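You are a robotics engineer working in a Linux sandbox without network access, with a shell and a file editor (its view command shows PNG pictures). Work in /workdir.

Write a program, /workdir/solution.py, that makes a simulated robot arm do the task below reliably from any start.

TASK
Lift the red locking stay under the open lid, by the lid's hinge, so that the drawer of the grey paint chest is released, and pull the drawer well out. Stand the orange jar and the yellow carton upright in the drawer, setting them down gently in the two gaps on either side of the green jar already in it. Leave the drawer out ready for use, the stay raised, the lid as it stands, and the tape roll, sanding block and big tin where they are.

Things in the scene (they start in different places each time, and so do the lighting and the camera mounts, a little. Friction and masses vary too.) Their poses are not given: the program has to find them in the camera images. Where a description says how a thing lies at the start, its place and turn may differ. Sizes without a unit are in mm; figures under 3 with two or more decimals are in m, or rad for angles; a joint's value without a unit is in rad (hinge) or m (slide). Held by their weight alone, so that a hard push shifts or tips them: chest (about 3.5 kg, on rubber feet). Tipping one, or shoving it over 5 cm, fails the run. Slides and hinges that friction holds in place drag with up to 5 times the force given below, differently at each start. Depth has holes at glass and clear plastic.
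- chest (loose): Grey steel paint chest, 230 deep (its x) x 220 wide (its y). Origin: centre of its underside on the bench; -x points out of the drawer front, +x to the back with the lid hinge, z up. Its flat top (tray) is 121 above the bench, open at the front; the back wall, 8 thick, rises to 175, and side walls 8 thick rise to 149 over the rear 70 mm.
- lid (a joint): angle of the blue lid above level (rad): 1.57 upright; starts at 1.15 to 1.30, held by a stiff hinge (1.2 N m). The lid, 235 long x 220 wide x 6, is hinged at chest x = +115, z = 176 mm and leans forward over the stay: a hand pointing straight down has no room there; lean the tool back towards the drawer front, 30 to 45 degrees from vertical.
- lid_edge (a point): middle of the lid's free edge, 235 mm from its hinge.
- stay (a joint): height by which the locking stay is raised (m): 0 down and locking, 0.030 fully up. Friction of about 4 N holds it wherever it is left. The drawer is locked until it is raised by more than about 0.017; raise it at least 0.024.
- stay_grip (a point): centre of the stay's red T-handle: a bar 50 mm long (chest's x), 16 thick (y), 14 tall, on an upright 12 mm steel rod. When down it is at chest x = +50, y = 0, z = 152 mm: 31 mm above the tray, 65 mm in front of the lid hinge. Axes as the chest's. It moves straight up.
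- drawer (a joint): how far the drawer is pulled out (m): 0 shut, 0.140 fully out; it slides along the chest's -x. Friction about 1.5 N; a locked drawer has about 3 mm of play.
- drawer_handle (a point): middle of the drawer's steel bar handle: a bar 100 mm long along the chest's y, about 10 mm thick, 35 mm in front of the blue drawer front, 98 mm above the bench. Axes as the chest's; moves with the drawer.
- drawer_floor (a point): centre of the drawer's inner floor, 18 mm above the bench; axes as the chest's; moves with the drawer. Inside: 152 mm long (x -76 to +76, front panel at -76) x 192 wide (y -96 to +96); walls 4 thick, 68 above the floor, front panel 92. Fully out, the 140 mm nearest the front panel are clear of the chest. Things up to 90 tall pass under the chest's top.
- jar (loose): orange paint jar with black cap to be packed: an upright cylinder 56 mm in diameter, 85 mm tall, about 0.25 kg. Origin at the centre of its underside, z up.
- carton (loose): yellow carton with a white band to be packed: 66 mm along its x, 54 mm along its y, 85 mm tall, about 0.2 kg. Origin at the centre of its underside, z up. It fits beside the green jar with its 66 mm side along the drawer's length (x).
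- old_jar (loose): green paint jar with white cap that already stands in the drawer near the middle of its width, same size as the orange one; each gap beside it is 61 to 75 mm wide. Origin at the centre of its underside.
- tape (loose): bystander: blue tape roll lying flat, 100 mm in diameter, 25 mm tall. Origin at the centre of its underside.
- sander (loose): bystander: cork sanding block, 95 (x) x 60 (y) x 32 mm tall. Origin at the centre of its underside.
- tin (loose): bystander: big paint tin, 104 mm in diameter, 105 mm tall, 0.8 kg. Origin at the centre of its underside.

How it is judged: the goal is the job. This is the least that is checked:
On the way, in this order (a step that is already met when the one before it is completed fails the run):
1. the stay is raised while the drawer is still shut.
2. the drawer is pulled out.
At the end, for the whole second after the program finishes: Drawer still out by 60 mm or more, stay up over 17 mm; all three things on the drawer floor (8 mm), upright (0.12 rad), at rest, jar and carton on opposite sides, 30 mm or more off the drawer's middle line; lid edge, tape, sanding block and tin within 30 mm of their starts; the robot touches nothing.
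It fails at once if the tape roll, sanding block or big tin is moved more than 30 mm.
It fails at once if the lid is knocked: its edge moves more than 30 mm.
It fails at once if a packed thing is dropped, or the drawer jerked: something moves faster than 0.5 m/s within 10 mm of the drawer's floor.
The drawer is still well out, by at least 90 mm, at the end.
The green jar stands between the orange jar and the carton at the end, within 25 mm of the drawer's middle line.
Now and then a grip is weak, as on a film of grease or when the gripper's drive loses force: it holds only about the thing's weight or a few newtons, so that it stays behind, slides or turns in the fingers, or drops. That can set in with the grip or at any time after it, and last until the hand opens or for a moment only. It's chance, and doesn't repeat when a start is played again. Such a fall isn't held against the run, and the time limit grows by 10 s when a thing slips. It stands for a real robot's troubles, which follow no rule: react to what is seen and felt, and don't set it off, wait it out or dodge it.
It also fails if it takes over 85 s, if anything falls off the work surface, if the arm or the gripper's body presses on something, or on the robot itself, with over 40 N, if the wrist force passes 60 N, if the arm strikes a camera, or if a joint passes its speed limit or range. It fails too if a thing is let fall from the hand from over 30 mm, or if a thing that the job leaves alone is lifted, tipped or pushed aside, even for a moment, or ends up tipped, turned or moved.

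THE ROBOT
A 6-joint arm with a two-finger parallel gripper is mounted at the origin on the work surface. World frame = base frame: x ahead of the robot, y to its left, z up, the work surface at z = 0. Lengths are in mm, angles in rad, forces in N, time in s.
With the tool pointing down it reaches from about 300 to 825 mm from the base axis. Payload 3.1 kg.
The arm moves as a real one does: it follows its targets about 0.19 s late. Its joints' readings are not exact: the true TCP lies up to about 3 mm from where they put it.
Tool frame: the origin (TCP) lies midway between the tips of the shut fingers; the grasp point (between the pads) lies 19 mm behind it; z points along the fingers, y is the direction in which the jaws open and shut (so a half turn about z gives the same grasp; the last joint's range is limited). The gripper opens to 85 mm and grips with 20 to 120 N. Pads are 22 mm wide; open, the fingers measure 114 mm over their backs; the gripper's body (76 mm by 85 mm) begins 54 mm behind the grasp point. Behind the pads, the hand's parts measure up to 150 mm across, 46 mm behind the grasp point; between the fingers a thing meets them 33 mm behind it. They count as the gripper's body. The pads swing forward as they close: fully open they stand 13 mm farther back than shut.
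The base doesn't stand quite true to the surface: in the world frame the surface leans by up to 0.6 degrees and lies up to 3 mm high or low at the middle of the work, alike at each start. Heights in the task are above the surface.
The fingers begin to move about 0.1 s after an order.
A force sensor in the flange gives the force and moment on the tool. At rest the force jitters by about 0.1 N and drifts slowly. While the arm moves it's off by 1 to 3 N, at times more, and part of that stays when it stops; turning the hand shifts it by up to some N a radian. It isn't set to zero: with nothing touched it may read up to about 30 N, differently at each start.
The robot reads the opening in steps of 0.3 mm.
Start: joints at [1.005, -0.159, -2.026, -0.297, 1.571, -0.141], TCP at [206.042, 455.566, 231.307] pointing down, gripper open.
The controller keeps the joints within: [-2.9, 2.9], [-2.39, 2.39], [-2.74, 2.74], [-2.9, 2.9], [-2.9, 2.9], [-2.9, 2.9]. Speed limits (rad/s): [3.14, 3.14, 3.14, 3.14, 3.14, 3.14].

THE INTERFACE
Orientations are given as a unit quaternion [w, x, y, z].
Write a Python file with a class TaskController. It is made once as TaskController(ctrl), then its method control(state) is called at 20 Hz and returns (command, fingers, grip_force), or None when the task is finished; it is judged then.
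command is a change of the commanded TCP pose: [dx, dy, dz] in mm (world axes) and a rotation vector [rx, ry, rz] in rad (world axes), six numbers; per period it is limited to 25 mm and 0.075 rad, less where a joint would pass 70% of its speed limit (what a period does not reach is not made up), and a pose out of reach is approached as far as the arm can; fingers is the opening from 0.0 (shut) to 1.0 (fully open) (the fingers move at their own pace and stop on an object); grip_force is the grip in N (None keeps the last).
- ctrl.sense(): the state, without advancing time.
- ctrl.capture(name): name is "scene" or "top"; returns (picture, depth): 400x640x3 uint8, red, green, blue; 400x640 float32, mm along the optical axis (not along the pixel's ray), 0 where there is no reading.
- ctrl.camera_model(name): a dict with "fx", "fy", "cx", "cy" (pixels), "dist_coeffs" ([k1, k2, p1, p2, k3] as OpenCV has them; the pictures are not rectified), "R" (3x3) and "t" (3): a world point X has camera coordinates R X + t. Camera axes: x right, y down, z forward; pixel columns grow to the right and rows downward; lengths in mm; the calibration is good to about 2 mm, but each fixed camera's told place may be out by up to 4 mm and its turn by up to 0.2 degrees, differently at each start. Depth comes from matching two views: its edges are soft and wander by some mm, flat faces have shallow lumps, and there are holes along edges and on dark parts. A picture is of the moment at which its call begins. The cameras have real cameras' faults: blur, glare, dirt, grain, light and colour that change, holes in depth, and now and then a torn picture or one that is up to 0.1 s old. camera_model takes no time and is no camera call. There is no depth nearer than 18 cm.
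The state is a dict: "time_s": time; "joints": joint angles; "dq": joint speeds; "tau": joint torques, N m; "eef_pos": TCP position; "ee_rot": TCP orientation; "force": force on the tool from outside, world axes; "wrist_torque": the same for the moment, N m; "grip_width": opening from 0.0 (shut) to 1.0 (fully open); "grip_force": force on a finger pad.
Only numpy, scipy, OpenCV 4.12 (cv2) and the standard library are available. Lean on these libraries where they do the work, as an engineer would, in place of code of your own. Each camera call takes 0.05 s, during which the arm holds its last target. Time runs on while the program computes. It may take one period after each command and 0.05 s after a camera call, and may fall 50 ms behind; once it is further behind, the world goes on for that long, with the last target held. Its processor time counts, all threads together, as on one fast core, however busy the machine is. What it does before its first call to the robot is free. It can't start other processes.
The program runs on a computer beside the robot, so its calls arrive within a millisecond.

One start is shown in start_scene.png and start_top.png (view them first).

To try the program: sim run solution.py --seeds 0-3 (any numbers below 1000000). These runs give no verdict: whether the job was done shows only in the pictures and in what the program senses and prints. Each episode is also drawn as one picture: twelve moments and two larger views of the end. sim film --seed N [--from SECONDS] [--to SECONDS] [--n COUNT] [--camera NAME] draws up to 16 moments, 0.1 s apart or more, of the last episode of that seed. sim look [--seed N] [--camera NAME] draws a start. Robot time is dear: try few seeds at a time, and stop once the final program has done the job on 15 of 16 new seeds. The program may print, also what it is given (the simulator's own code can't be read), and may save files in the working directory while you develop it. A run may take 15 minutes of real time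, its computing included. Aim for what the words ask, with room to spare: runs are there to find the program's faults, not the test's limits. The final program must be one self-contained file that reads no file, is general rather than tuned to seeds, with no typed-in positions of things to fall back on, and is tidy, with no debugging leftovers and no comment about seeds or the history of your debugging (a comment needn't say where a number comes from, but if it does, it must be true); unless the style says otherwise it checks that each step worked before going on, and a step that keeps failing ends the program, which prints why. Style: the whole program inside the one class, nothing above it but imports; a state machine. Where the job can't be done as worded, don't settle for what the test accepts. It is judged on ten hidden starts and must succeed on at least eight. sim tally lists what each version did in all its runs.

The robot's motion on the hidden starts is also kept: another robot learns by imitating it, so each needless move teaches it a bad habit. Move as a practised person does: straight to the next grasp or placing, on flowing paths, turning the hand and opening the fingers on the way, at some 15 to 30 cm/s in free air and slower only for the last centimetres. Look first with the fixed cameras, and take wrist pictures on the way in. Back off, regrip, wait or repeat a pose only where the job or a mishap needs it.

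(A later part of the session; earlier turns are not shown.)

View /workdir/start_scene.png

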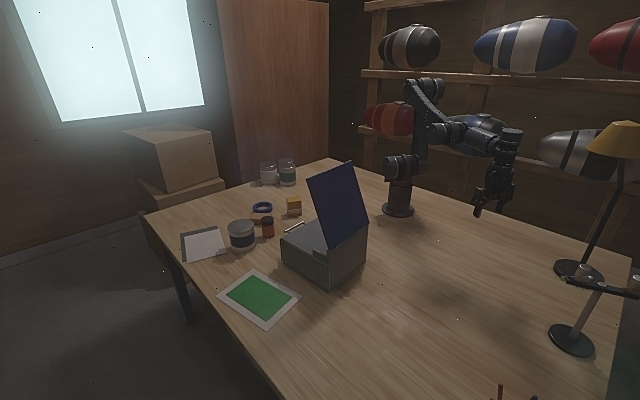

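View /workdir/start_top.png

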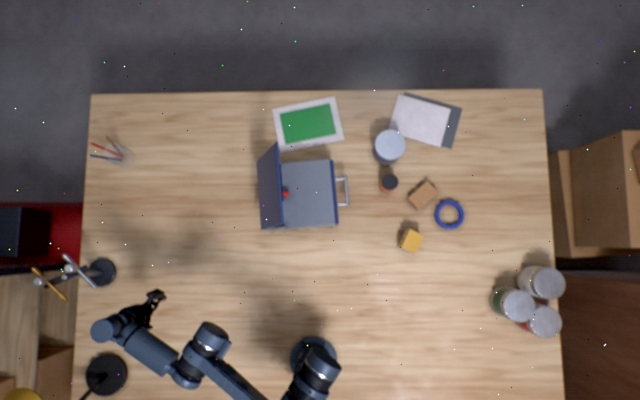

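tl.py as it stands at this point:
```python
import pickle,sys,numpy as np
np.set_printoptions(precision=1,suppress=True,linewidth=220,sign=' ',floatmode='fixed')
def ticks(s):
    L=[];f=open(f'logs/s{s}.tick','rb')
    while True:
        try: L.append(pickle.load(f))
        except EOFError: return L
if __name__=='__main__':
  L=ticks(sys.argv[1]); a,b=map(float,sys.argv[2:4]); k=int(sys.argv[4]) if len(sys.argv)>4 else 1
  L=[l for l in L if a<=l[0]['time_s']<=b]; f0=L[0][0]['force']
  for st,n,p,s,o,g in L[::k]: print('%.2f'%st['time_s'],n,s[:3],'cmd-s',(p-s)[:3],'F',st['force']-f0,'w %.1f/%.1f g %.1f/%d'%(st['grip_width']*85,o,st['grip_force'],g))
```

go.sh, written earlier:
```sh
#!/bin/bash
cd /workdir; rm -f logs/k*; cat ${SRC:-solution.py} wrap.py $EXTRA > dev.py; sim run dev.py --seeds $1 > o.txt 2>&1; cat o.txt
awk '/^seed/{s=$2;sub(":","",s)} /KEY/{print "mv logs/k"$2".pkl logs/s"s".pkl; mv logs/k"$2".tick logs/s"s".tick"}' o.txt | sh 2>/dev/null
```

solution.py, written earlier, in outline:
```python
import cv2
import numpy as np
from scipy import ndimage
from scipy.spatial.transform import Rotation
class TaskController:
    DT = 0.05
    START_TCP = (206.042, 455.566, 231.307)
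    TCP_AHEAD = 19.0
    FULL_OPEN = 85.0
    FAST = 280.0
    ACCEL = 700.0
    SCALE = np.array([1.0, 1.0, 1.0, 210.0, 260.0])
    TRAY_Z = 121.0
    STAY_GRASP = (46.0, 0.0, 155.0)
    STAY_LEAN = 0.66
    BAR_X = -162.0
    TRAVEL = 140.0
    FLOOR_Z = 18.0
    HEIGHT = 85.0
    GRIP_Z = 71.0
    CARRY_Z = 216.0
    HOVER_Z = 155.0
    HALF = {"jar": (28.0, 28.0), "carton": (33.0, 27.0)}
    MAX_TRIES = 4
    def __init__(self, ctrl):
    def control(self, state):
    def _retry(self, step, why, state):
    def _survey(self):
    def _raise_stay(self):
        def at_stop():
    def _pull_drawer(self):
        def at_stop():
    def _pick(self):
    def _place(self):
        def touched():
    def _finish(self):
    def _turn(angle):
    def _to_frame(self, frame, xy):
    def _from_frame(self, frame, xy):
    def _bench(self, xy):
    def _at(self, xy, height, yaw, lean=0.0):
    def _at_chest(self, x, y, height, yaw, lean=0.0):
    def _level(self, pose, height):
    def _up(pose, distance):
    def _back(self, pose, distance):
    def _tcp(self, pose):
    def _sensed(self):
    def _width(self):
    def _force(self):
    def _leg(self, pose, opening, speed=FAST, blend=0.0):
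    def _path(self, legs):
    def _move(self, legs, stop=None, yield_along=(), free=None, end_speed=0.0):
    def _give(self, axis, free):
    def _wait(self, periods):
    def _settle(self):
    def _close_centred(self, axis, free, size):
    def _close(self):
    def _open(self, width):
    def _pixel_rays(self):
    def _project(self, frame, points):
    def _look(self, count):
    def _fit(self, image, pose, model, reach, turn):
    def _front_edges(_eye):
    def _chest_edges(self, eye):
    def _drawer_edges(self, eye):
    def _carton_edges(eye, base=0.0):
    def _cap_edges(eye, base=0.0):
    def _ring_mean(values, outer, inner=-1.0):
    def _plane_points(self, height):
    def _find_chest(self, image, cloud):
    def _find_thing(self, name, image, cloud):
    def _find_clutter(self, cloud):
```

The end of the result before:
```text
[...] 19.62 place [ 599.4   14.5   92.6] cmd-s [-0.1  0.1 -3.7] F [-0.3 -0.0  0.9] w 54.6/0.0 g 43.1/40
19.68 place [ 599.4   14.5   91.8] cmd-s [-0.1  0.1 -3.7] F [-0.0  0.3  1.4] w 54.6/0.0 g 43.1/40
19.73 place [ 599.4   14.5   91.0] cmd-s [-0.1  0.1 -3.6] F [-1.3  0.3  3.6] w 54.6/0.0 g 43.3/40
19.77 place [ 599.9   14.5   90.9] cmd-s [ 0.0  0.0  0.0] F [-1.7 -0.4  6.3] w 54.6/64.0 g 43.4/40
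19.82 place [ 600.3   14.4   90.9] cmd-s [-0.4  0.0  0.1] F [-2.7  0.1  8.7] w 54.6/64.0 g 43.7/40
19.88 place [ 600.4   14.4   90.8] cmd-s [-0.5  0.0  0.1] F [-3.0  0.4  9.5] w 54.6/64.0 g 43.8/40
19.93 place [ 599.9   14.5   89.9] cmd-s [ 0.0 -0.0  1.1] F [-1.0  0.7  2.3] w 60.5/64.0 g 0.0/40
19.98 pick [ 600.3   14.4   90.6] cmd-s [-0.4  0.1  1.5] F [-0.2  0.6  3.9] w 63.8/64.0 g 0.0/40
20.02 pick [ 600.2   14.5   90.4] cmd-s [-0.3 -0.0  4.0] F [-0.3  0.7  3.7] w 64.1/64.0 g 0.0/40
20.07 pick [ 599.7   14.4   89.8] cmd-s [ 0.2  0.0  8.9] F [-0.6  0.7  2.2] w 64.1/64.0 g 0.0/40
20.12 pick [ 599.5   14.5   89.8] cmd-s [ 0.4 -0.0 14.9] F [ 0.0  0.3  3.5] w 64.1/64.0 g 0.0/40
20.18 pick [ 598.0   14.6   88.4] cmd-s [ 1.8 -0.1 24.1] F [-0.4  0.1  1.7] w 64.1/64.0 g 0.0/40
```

```bash
cd /workdir; ./go.sh 4-7 | grep -v "^    [0-9.]* [a-zN_]*$"; cat > v5.py <<'E'
import pickle,sys,cv2,numpy as np
from solution import TaskController as T
def mk(s):
    d=pickle.load(open(f'logs/s{s}.pkl','rb')); o=T.__new__(T); o.cam=d['cam']; o.cam_pos=-o.cam['R'].T@o.cam['t']; o.rays=o._pixel_rays(); o.__dict__.update(d['attrs']); return o,d
def ortho(o,im,fr,z,xr,yr,s=.5):
    X,Y=np.meshgrid(np.arange(*xr,s),np.arange(*yr,s)); uv=o._project(fr,np.dstack([X,Y,np.full(X.shape,z)])).astype(np.float32)
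    return cv2.remap(im.astype(np.float32),uv,None,cv2.INTER_CUBIC)
if __name__=='__main__':
  R=[]
  for s in sys.argv[1:]:
    o,d=mk(s); col=[]
    for t,n,im,cl in (d['looks'][1],d['looks'][-1]):
        a=ortho(o,im,o.chest,86,(-285,-100),(-125,125)); a=(a*min(2,230/np.percentile(a,99))).clip(0,255).astype(np.uint8)[...,::-1].copy()
        for y in (-100,-96,96,100): cv2.line(a,(150,2*y+250),(200,2*y+250),(0,0,255),1)
        cv2.putText(a,s,(5,20),0,.7,(0,0,255),2); col.append(a)
    R.append(np.vstack(col))
  cv2.imwrite('t.png',np.hstack(R))
E
python3 v5.py 3 4 5 6 7
```

View /workdir/t.png

```text
seed 4: ran (32.83 s, 0.13 s of it while the program computed)
  peaks (forces smoothed over 0.04 s; joint_speed as a share of its limit): {'wrist_N': 18.49, 'joint_speed': 0.31}
  printed:
    KEY 354949
    [529.12 312.96   1.38] {'jar': array([ 630.35, -313.98,    0.  ]), 'carton': array([ 445.73, -424.37,    0.63])} [ 0. -0.]
    shift [ 1.16 -0.22] 15.423419203747072
    stay True 30.203796626060125 9.316898695324458 14.830210772833722
    handle [-161.23   -1.06] 9.787939110070257
    drawer False 136.45520320624328 6.49296677168654 [-297.69   -0.71]
    drawer seen -136.55229157188563 0.5050382611003752 green -43.52656498100947 -1.397904211217147 shift [1.33 0.63]
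    pick jar 54.871779859484775
    place jar True [ 0.71  0.01  0.86 -0.    0.  ] 54.871779859484775
    pick carton 64.95632318501171
    place carton True [ 0.94 -0.03 -0.53 -0.    0.  ] 64.95632318501171
seed 5: ran (32.09 s, 0.14 s of it while the program computed)
  peaks (forces smoothed over 0.04 s; joint_speed as a share of its limit): {'wrist_N': 17.97, 'joint_speed': 0.34}
  printed:
    KEY 479990
    [547.71 303.85   1.47] {'jar': array([ 569.67, -325.66,    0.  ]), 'carton': array([ 548.37, -153.25,    0.56])} [-0. -0.]
    shift [-0.37  0.04] 15.720023419203747
    stay True 30.183531409773337 6.292950721615682 14.830210772833722
    handle [-162.25    0.15] 9.787939110070257
    drawer True 140.64466089280631 4.352673505046164 [-302.9   -0.5]
    drawer seen -140.5155798891845 -1.2792182452551257 green -59.18340127793573 0.3195875896650603 shift [-0.41 -0.34]
    pick jar 54.871779859484775
    place jar True [ 0.79  0.09  0.07 -0.    0.  ] 54.871779859484775
    pick carton 64.95632318501171
    place carton True [0.75 0.29 1.05 0.   0.  ] 64.95632318501171
seed 6: ran (31.08 s, 0.13 s of it while the program computed)
  peaks (forces smoothed over 0.04 s; joint_speed as a share of its limit): {'wrist_N': 24.32, 'joint_speed': 0.38}
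  printed:
    KEY 614905
    [530.92 275.51   1.52] {'jar': array([ 519.38, -174.74,    0.  ]), 'carton': array([ 354.45, -343.93,    2.33])} [ 0.   -0.01]
    shift [ 1.59 -0.08] 15.423419203747072
    stay True 30.255235900016032 13.697220461906717 14.830210772833722
    handle [-160.6    -1.45] 9.787939110070257
    drawer True 140.575825519362 4.616362540284974 [-301.17   -1.13]
    drawer seen -139.83971200980506 -4.33958689878054 green -30.51059130712835 6.71947062189157 shift [1.63 0.58]
    pick jar 54.57517564402809
    place jar True [0.91 0.02 1.   0.   0.  ] 54.57517564402809
    pick carton 65.25292740046838
    place carton True [0.65 0.01 1.54 0.   0.  ] 65.25292740046838
seed 7: ran (30.84 s, 0.14 s of it while the program computed)
  peaks (forces smoothed over 0.04 s; joint_speed as a share of its limit): {'wrist_N': 25.3, 'joint_speed': 0.39}
  printed:
    KEY 348320
    [481.53 248.11   1.45] {'jar': array([ 407. , -183.3,    0. ]), 'carton': array([ 541.77, -436.93,    0.83])} [ 0. -0.]
    shift [ 1.57 -0.19] 15.423419203747072
    stay True 30.299666482383344 13.652534129220065 14.830210772833722
    handle [-160.36   -1.4 ] 9.787939110070257
    drawer True 139.9902255542264 2.674016577309167 [-300.35   -1.51]
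    drawer seen -140.9840940617491 4.025426949337012 green -50.16384772933898 0.8238772210917756 shift [1.88 2.43]
    pick jar 54.57517564402809
    place jar True [0.97 0.38 1.01 0.   0.  ] 54.57517564402809
    pick carton 64.95632318501171
    place carton True [ 0.82 -0.09  0.92 -0.    0.  ] 64.95632318501171
seed 4 drawn, picture: /workdir/pics/film_30_4.png
seed 5 drawn, picture: /workdir/pics/film_30_5.png
seed 6 drawn, picture: /workdir/pics/film_30_6.png
seed 7 drawn, picture: /workdir/pics/film_30_7.png
4 run
```

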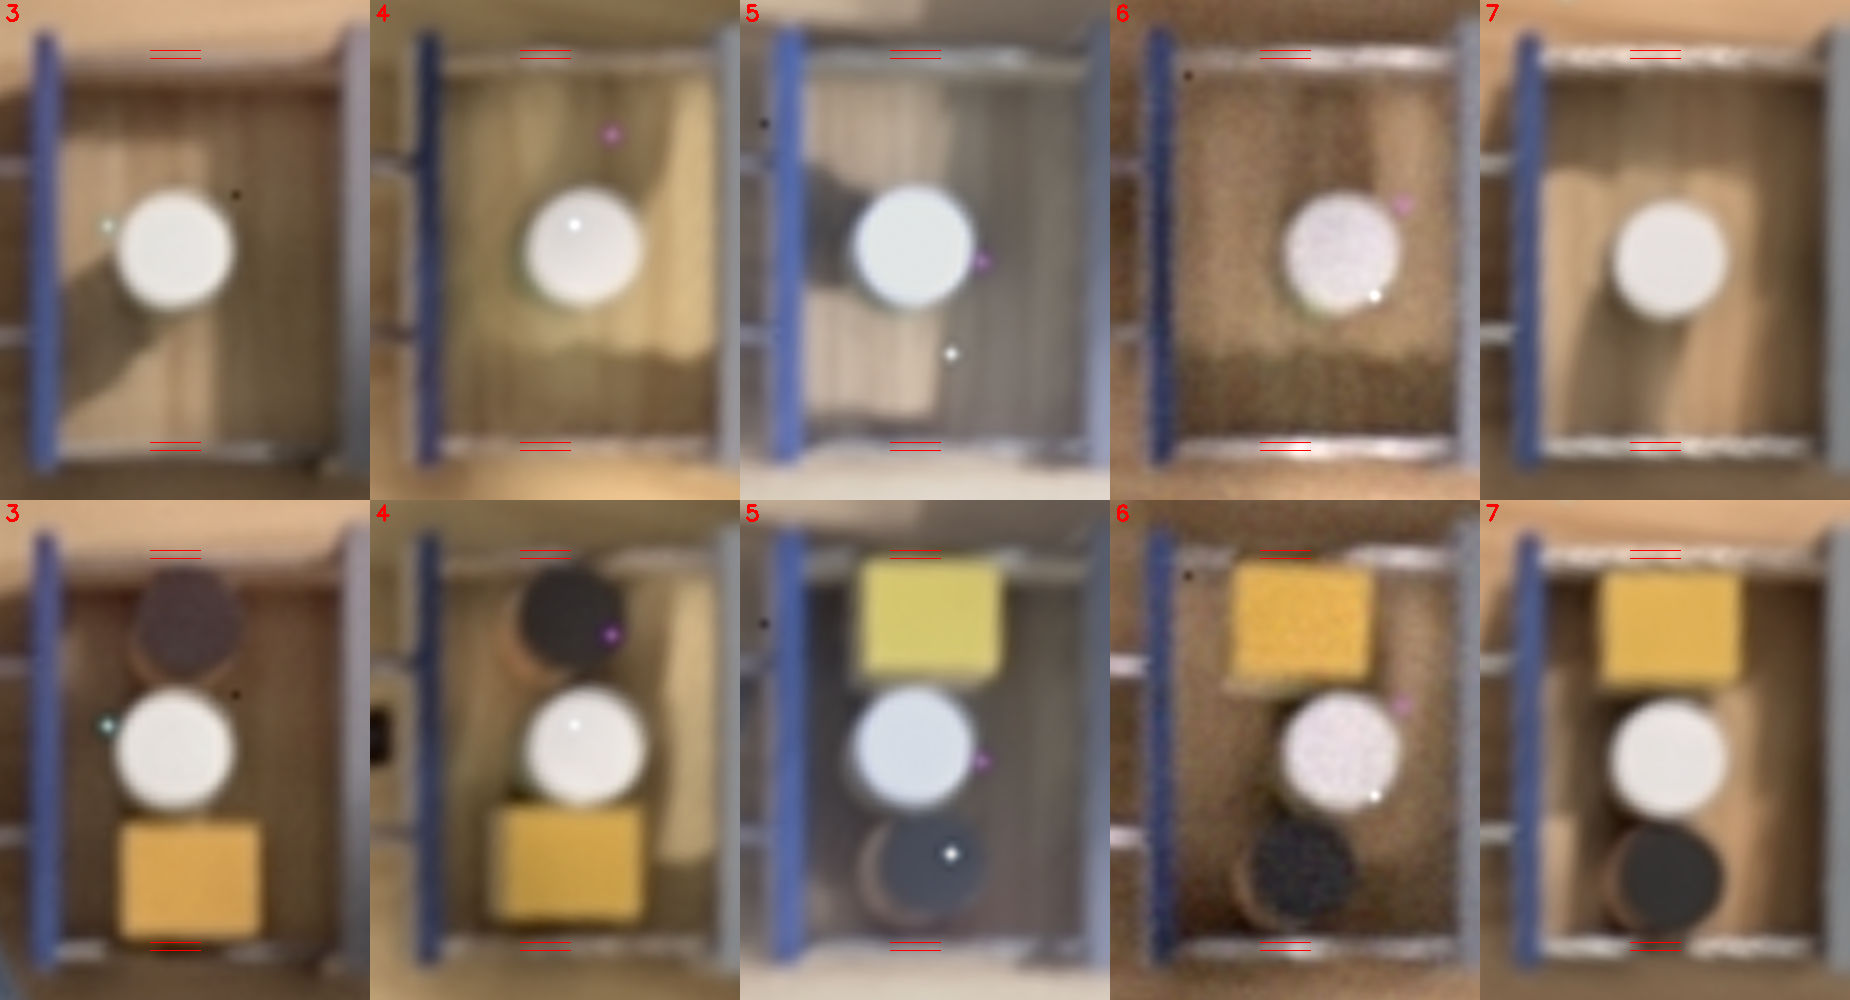

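```bash
cd /workdir; cat > a2.py <<'E'
from tl import *
from scipy.spatial.transform import Rotation as Ro
from scipy.optimize import least_squares
np.set_printoptions(precision=3)
for s in (3,6,7):
    L=ticks(s); S=[l for l in L if l[1]=='raise_stay']; i0=next(i for i,l in enumerate(S) if l[4]<40)
    F=np.array([l[0]['force'] for l in S[i0:]]); M=np.array([l[0]['wrist_torque'] for l in S[i0:]]); F-=F[0]; M-=M[0]
    A=np.vstack([np.array([[0,f[2],-f[1]],[-f[2],0,f[0]],[f[1],-f[0],0]]) for f in F]); r=np.linalg.lstsq(A,M.ravel(),rcond=None)[0]
    print('lever in tool frame',Ro.from_quat(S[i0][0]['ee_rot'],scalar_first=True).inv().apply(r)*1000,'res',(A@r-M.ravel()).std())
    S=[l for l in L if l[1]=='place'][60:90]; print('descent noise F',np.std([l[0]['force'] for l in S],0),'M',np.std([l[0]['wrist_torque'] for l in S],0))
L=[l[0] for s in (3,4,6) for l in ticks(s)[::7]]+[l[0] for l in pickle.load(open('data/sid.pkl','rb'))[::5]]
def fk(q,p):
    d1,a2,a3,d4,d5,d6=p; t2=q[1]; t3=q[1]-q[2]; t4=t3+q[3]
    r=a2*np.sin(t2)+a3*np.sin(t3)+d5*np.sin(t4)+d6*np.sin(q[4])*np.cos(t4); z=d1+a2*np.cos(t2)+a3*np.cos(t3)+d5*np.cos(t4)-d6*np.sin(q[4])*np.sin(t4); y=d4-d6*np.cos(q[4])
    return np.array([r*np.cos(q[0])-y*np.sin(q[0]),r*np.sin(q[0])+y*np.cos(q[0]),z])
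r=least_squares(lambda p:np.concatenate([fk(s['joints'],p)-s['eef_pos'] for s in L]),[200,400,400,70,200,260]); print(r.x,r.fun.std())
Q=np.array([l[0]['joints'] for s in (3,4,5,6,7) for l in ticks(s)]); print(Q.min(0),Q.max(0))
E
python3 a2.py
```

```text
lever in tool frame [ -7.178 -25.300 175.720] res 0.07768481278431603
descent noise F [ 0.277  0.260  0.227] M [ 0.004  0.005  0.003]
lever in tool frame [-10.263 -16.478 178.096] res 0.08687318235120628
descent noise F [ 1.208  0.287  3.393] M [ 0.014  0.254  0.016]
lever in tool frame [-13.263 -17.313 178.485] res 0.06572848973721078
descent noise F [ 0.993  0.366  3.379] M [ 0.047  0.182  0.016]
[ 234.230  338.050  356.350   70.290  207.650  232.510] 9.725088483656384e-14
[-0.918 -0.819 -2.579 -1.277  1.561 -1.940] [ 1.005  0.668 -1.453 -0.180  2.232  0.616]
```

```bash
cd /workdir; cat > v6.py <<'E'
from v5 import *
from scipy import ndimage
np.set_printoptions(precision=1,suppress=True,linewidth=200)
def stay(o,cl):
    out=[]
    X,Y=np.meshgrid(np.linspace(28,60,9),np.linspace(-4,4,3))
    for z in (159,189):
        uv=o._project(o.chest,np.dstack([X,Y,np.full(X.shape,z)])).round().astype(int); h=cl[uv[...,1],uv[...,0],2]; out.append((np.nanmedian(h),np.isnan(h).mean()*100))
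    p=cl.reshape(-1,3); q=o._to_frame(o.chest,p[:,:2]); k=(q[:,0]>20)&(q[:,0]<70)&(abs(q[:,1])<12)&(p[:,2]<205)&(p[:,2]>135)
    t=(q[:,0]>-60)&(q[:,0]<10)&(abs(q[:,1])<50)
    return np.array(out).ravel(),k.sum(),np.percentile(p[k,2],[50,75,90]) if k.any() else 0,np.nanmedian(p[t,2]).round(1)
if __name__=='__main__':
  for s in (3,4,5,6,7):
    o,d=mk(s)
    for l in d['looks']: print(s,l[1],*stay(o,l[3]))
  T_=[]
  for i in range(24):
    d=pickle.load(open(f'data/s{i}.pkl','rb')); o=T.__new__(T); o.cam=d['top_m']; o.cam_pos=-o.cam['R'].T@o.cam['t']; o.rays=o._pixel_rays(); o.slope=np.zeros(2)
    it=iter(d['top']); o.ctrl=type('C',(),{'capture':staticmethod(lambda n:next(it))}); im,cl=o._look(4); o.chest=o._find_chest(im,cl)
    h=cl[...,2]; hh=np.nan_to_num(h,nan=-99); sm=cv2.medianBlur(hh.astype(np.float32),3); rng=cv2.morphologyEx(sm,cv2.MORPH_GRADIENT,np.ones((3,3)))
    m=(sm>12)&(sm<200)&(rng<25)&~np.isnan(h); m=ndimage.binary_opening(m,np.ones((2,2))); p=cl[m]; p[:,2]=sm[m]
    tin=p[(p[:,2]>96)&(p[:,2]<113)&(p[:,0]>560)&(p[:,1]<-120)&(p[:,1]>-420)]; c=np.median(tin[:,:2],0)
    ring=lambda eye:[((*a,105),(*b,105)) for a,b in zip(K,K[1:])]; a=np.linspace(0,2*np.pi,25); K=52*np.c_[np.cos(a),np.sin(a)]
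    c=o._fit(im,[*c,0],ring,10,0)[0][:2]; q=p[p[:,2]>90][:,:2]-c; q=q[np.hypot(*q.T)<70]
    ext=np.array([(q@[np.cos(t),np.sin(t)]).max() for t in np.arange(8)*np.pi/4])-52
    q=o._to_frame(o.chest,p[:,:2]); k=(q[:,0]<-180)&(abs(q[:,1])<113)
    print(i,'stay',*stay(o,cl)[1:],'tin extent err',ext,'room',round(-127-q[k,0].max()) if k.any() else None)
    img=np.zeros((300,400,3),np.uint8); col=cv2.applyColorMap(np.clip(p[:,2]*2,0,255).astype(np.uint8)[None],cv2.COLORMAP_TURBO)[0]
    for x,cc in zip(p,col): cv2.circle(img,(int((350-x[1])/2.4),int((880-x[0])/2.4)),1,cc.tolist(),-1)
    T_.append(img)
  cv2.imwrite('t.png',np.vstack([np.hstack(T_[i:i+4]) for i in range(0,16,4)]))
E
python3 v6.py 2>&1 | grep -v -i warn
```

View /workdir/t.png

```text
3 survey [152.4   0.  148.6   0. ] 77 [147.4 151.3 154.4] 121.0
3 pick [169.2   0.  166.2   0. ] 92 [163.7 173.6 178.3] 120.6
3 finish [176.3   0.  168.5   0. ] 97 [164.3 175.4 179.3] 120.5
4 survey [150.    0.  146.4   0. ] 83 [146.4 150.1 152.2] 119.8
4 pick [172.9   0.  173.1   0. ] 95 [162.7 172.8 175.5] 120.4
4 finish [168.1   0.  171.8   0. ] 77 [166.1 173.  175.6] 120.0
5 survey [152.1   0.  150.1   0. ] 70 [148.3 152.3 155.9] 120.8
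5 pick [166.1  14.8 174.1   0. ] 77 [165.1 174.1 178.8] 121.3
5 finish [161.7   0.  175.5   0. ] 85 [165.4 174.4 179.1] 121.1
6 survey [149.9   0.  149.9   0. ] 75 [147.1 150.9 152.6] 121.1
6 pick [171.9   0.  174.1   0. ] 91 [167.1 176.2 179.4] 120.8
6 finish [171.3   3.7 174.5   0. ] 87 [167.1 176.8 180.2] 121.1
7 survey [148.3   0.  150.2   0. ] 82 [146.6 150.2 152.1] 120.3
7 pick [170.5   0.  174.7   0. ] 94 [164.2 174.8 178.8] 120.2
7 finish [170.5   0.  175.7   0. ] 96 [168.1 176.  180.4] 120.0
0 stay 75 [145.7 149.1 150.3] 120.6 tin extent err [  0.  -10.3  -4.8  -7.   -5.4  -7.3  -7.8  -2.3] room 153
1 stay 85 [147.4 151.6 153.3] 121.7 tin extent err [ -2.3  -5.5  -7.8  -8.9  -5.3 -10.3  -2.8  -6.4] room 374
2 stay 91 [150.5 155.1 158.6] 121.2 tin extent err [ 0.  -5.3 -9.5 -7.8 -1.7 -6.3 -4.  -7.3] room 161
3 stay 75 [148.1 152.4 153.9] 121.2 tin extent err [ -5.2  -8.4 -12.4  -7.8  -5.6 -10.2  -5.8  -7.4] room 249
4 stay 78 [146.8 150.4 151.6] 120.0 tin extent err [ -4.7  -7.5  -8.  -10.2 -11.6 -13.9  -3.7  -5.9] room 302
5 stay 73 [147.9 152.1 156.3] 120.6 tin extent err [ -5.7 -11.6  -8.9  -6.2  -2.7  -9.9  -0.8  -3.8] room 282
6 stay 77 [146.1 150.  152. ] 120.7 tin extent err [ -7.1 -12.9  -8.1  -7.   -7.1 -10.1  -8.8  -8.6] room 304
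7 stay 78 [146.1 149.6 151.3] 120.3 tin extent err [ -8.4  -8.6  -6.3  -5.   -6.8 -10.2  -3.   -8.5] room 275
8 stay 77 [145.2 149.3 150.6] 121.0 tin extent err [ -2.2  -7.8  -7.5  -2.9  -2.2 -13.1  -4.8  -1.9] room 349
9 stay 84 [146.1 150.5 152.3] 118.8 tin extent err [ 0.2 -5.3 -9.9 -7.6 -3.8 -9.8 -5.6  1.8] room 176
10 stay 57 [149.1 153.8 162.3] 122.0 tin extent err [ -3.7  -8.7 -10.9  -7.9  -5.6  -8.5  -5.5  -6.1] room 94
11 stay 78 [147.8 151.8 153.6] 119.6 tin extent err [ -5.7  -9.1  -7.8  -2.5  -6.  -10.   -9.1  -3.8] room 371
12 stay 76 [147.5 152.8 156.5] 120.8 tin extent err [ -3.5  -6.2  -5.1  -6.8  -3.5 -11.2  -2.   -3.7] room 398
13 stay 91 [148.7 154.5 174.4] 120.2 tin extent err [-9.6 -8.5 -4.6 -8.2 -5.8 -8.2 -3.5 -6.1] room 262
14 stay 62 [144.4 146.9 149.1] 121.1 tin extent err [ -3.9 -12.6  -9.2  -6.5  -9.8  -5.9  -5.4  -4.7] room 290
15 stay 82 [145.5 149.1 151.4] 120.7 tin extent err [ -4.   -4.   -5.1  -4.8  -5.2 -13.7 -13.8  -9.9] room 285
16 stay 69 [148.5 153.6 169. ] 120.9 tin extent err [-6.5 -8.9 -8.9 -3.9 -5.6 -8.2 -5.6 -8.5] room 222
17 stay 66 [149.  154.3 155.8] 120.4 tin extent err [-5.1 -5.3 -7.  -3.  -9.5 -9.2 -6.8 -3. ] room 257
18 stay 100 [148.  152.  155.9] 119.8 tin extent err [ -6.5  -4.4  -9.8  -2.1  -3.9 -12.5  -5.  -10.5] room 147
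19 stay 84 [146.  150.2 151.8] 120.6 tin extent err [-5.9 -9.4 -9.5 -7.1 -8.  -6.1 -2.2 -5.4] room 277
20 stay 43 [148.  156.6 167.9] 122.7 tin extent err [ -7.8  -8.5  -7.9  -8.9 -13.1  -9.8  -5.6  -4.4] room 187
21 stay 69 [146.7 149.9 151.9] 120.8 tin extent err [ -7.5  -5.   -8.6  -6.3 -13.3  -6.9  -6.6  -1.3] room 296
22 stay 80 [148.5 152.8 156. ] 119.8 tin extent err [ -4.   -4.2  -8.   -6.8 -10.3 -10.3  -4.4  -3.8] room 303
23 stay 67 [146.7 151.5 153.8] 121.0 tin extent err [ -5.4  -3.7  -6.   -0.1  -3.5 -10.9  -6.9  -5.9] room 396
```

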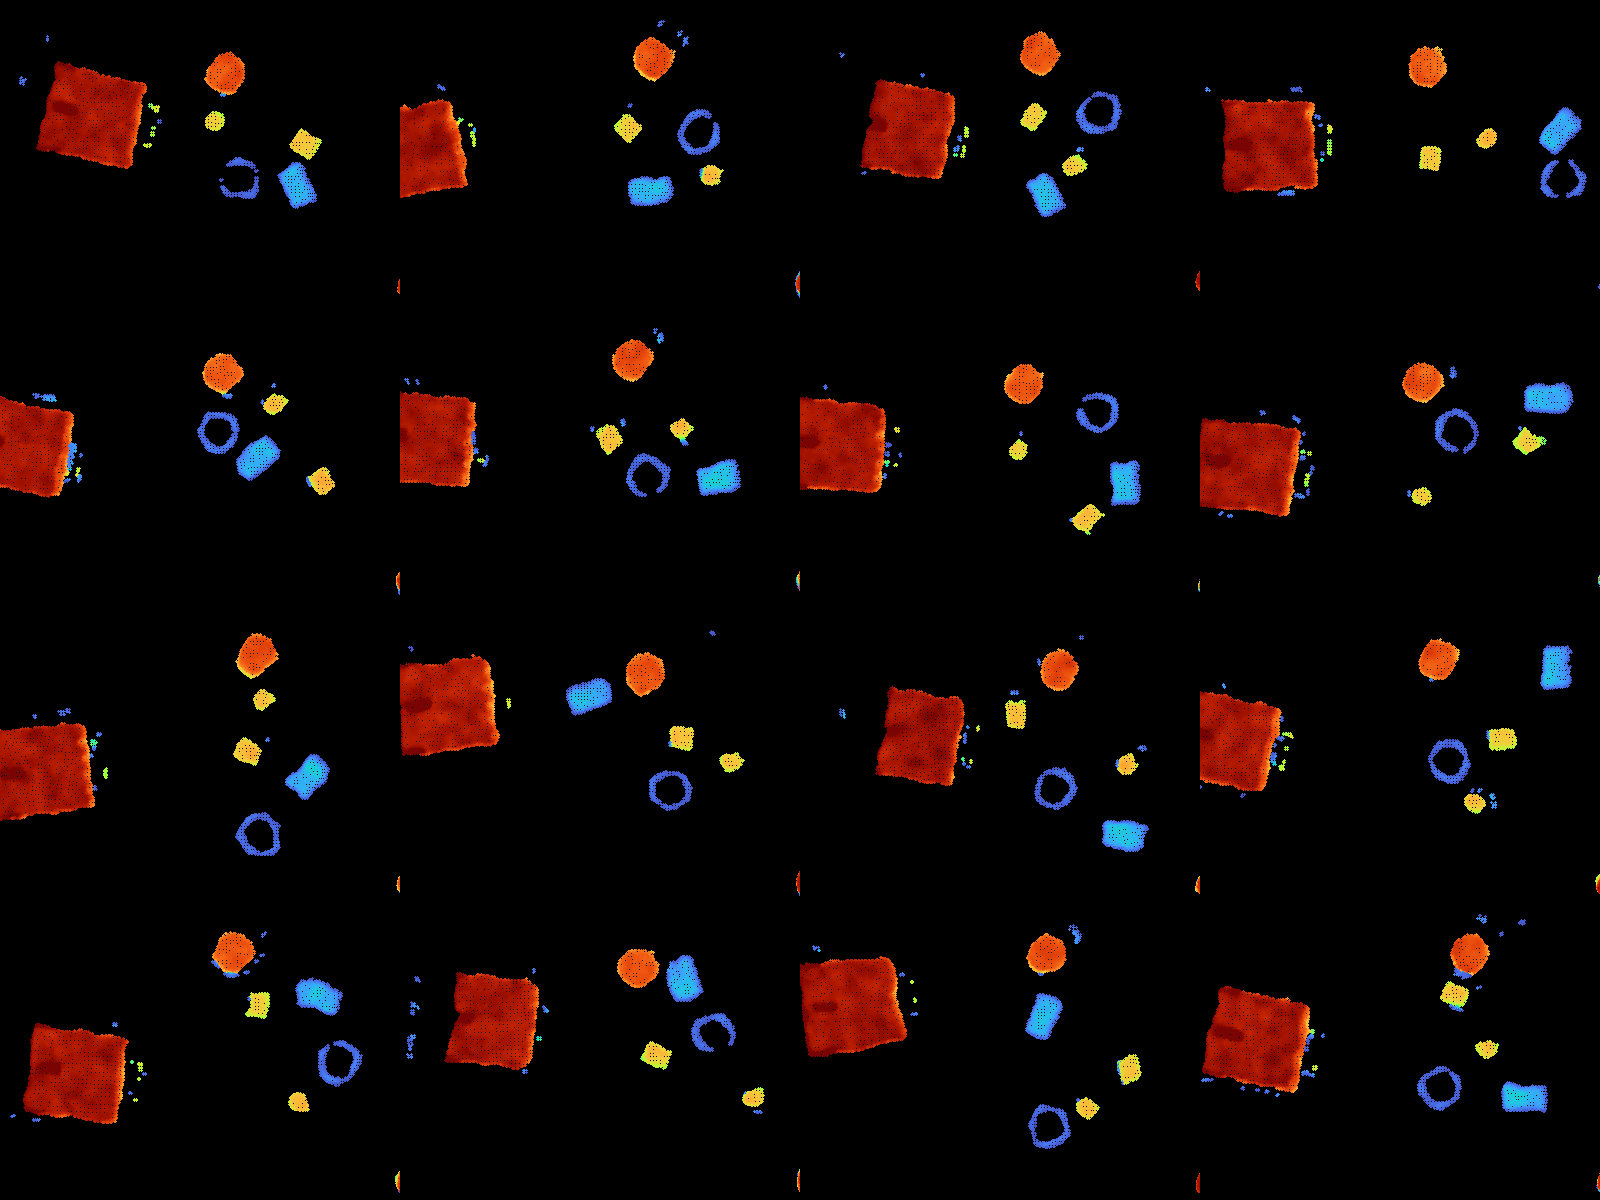

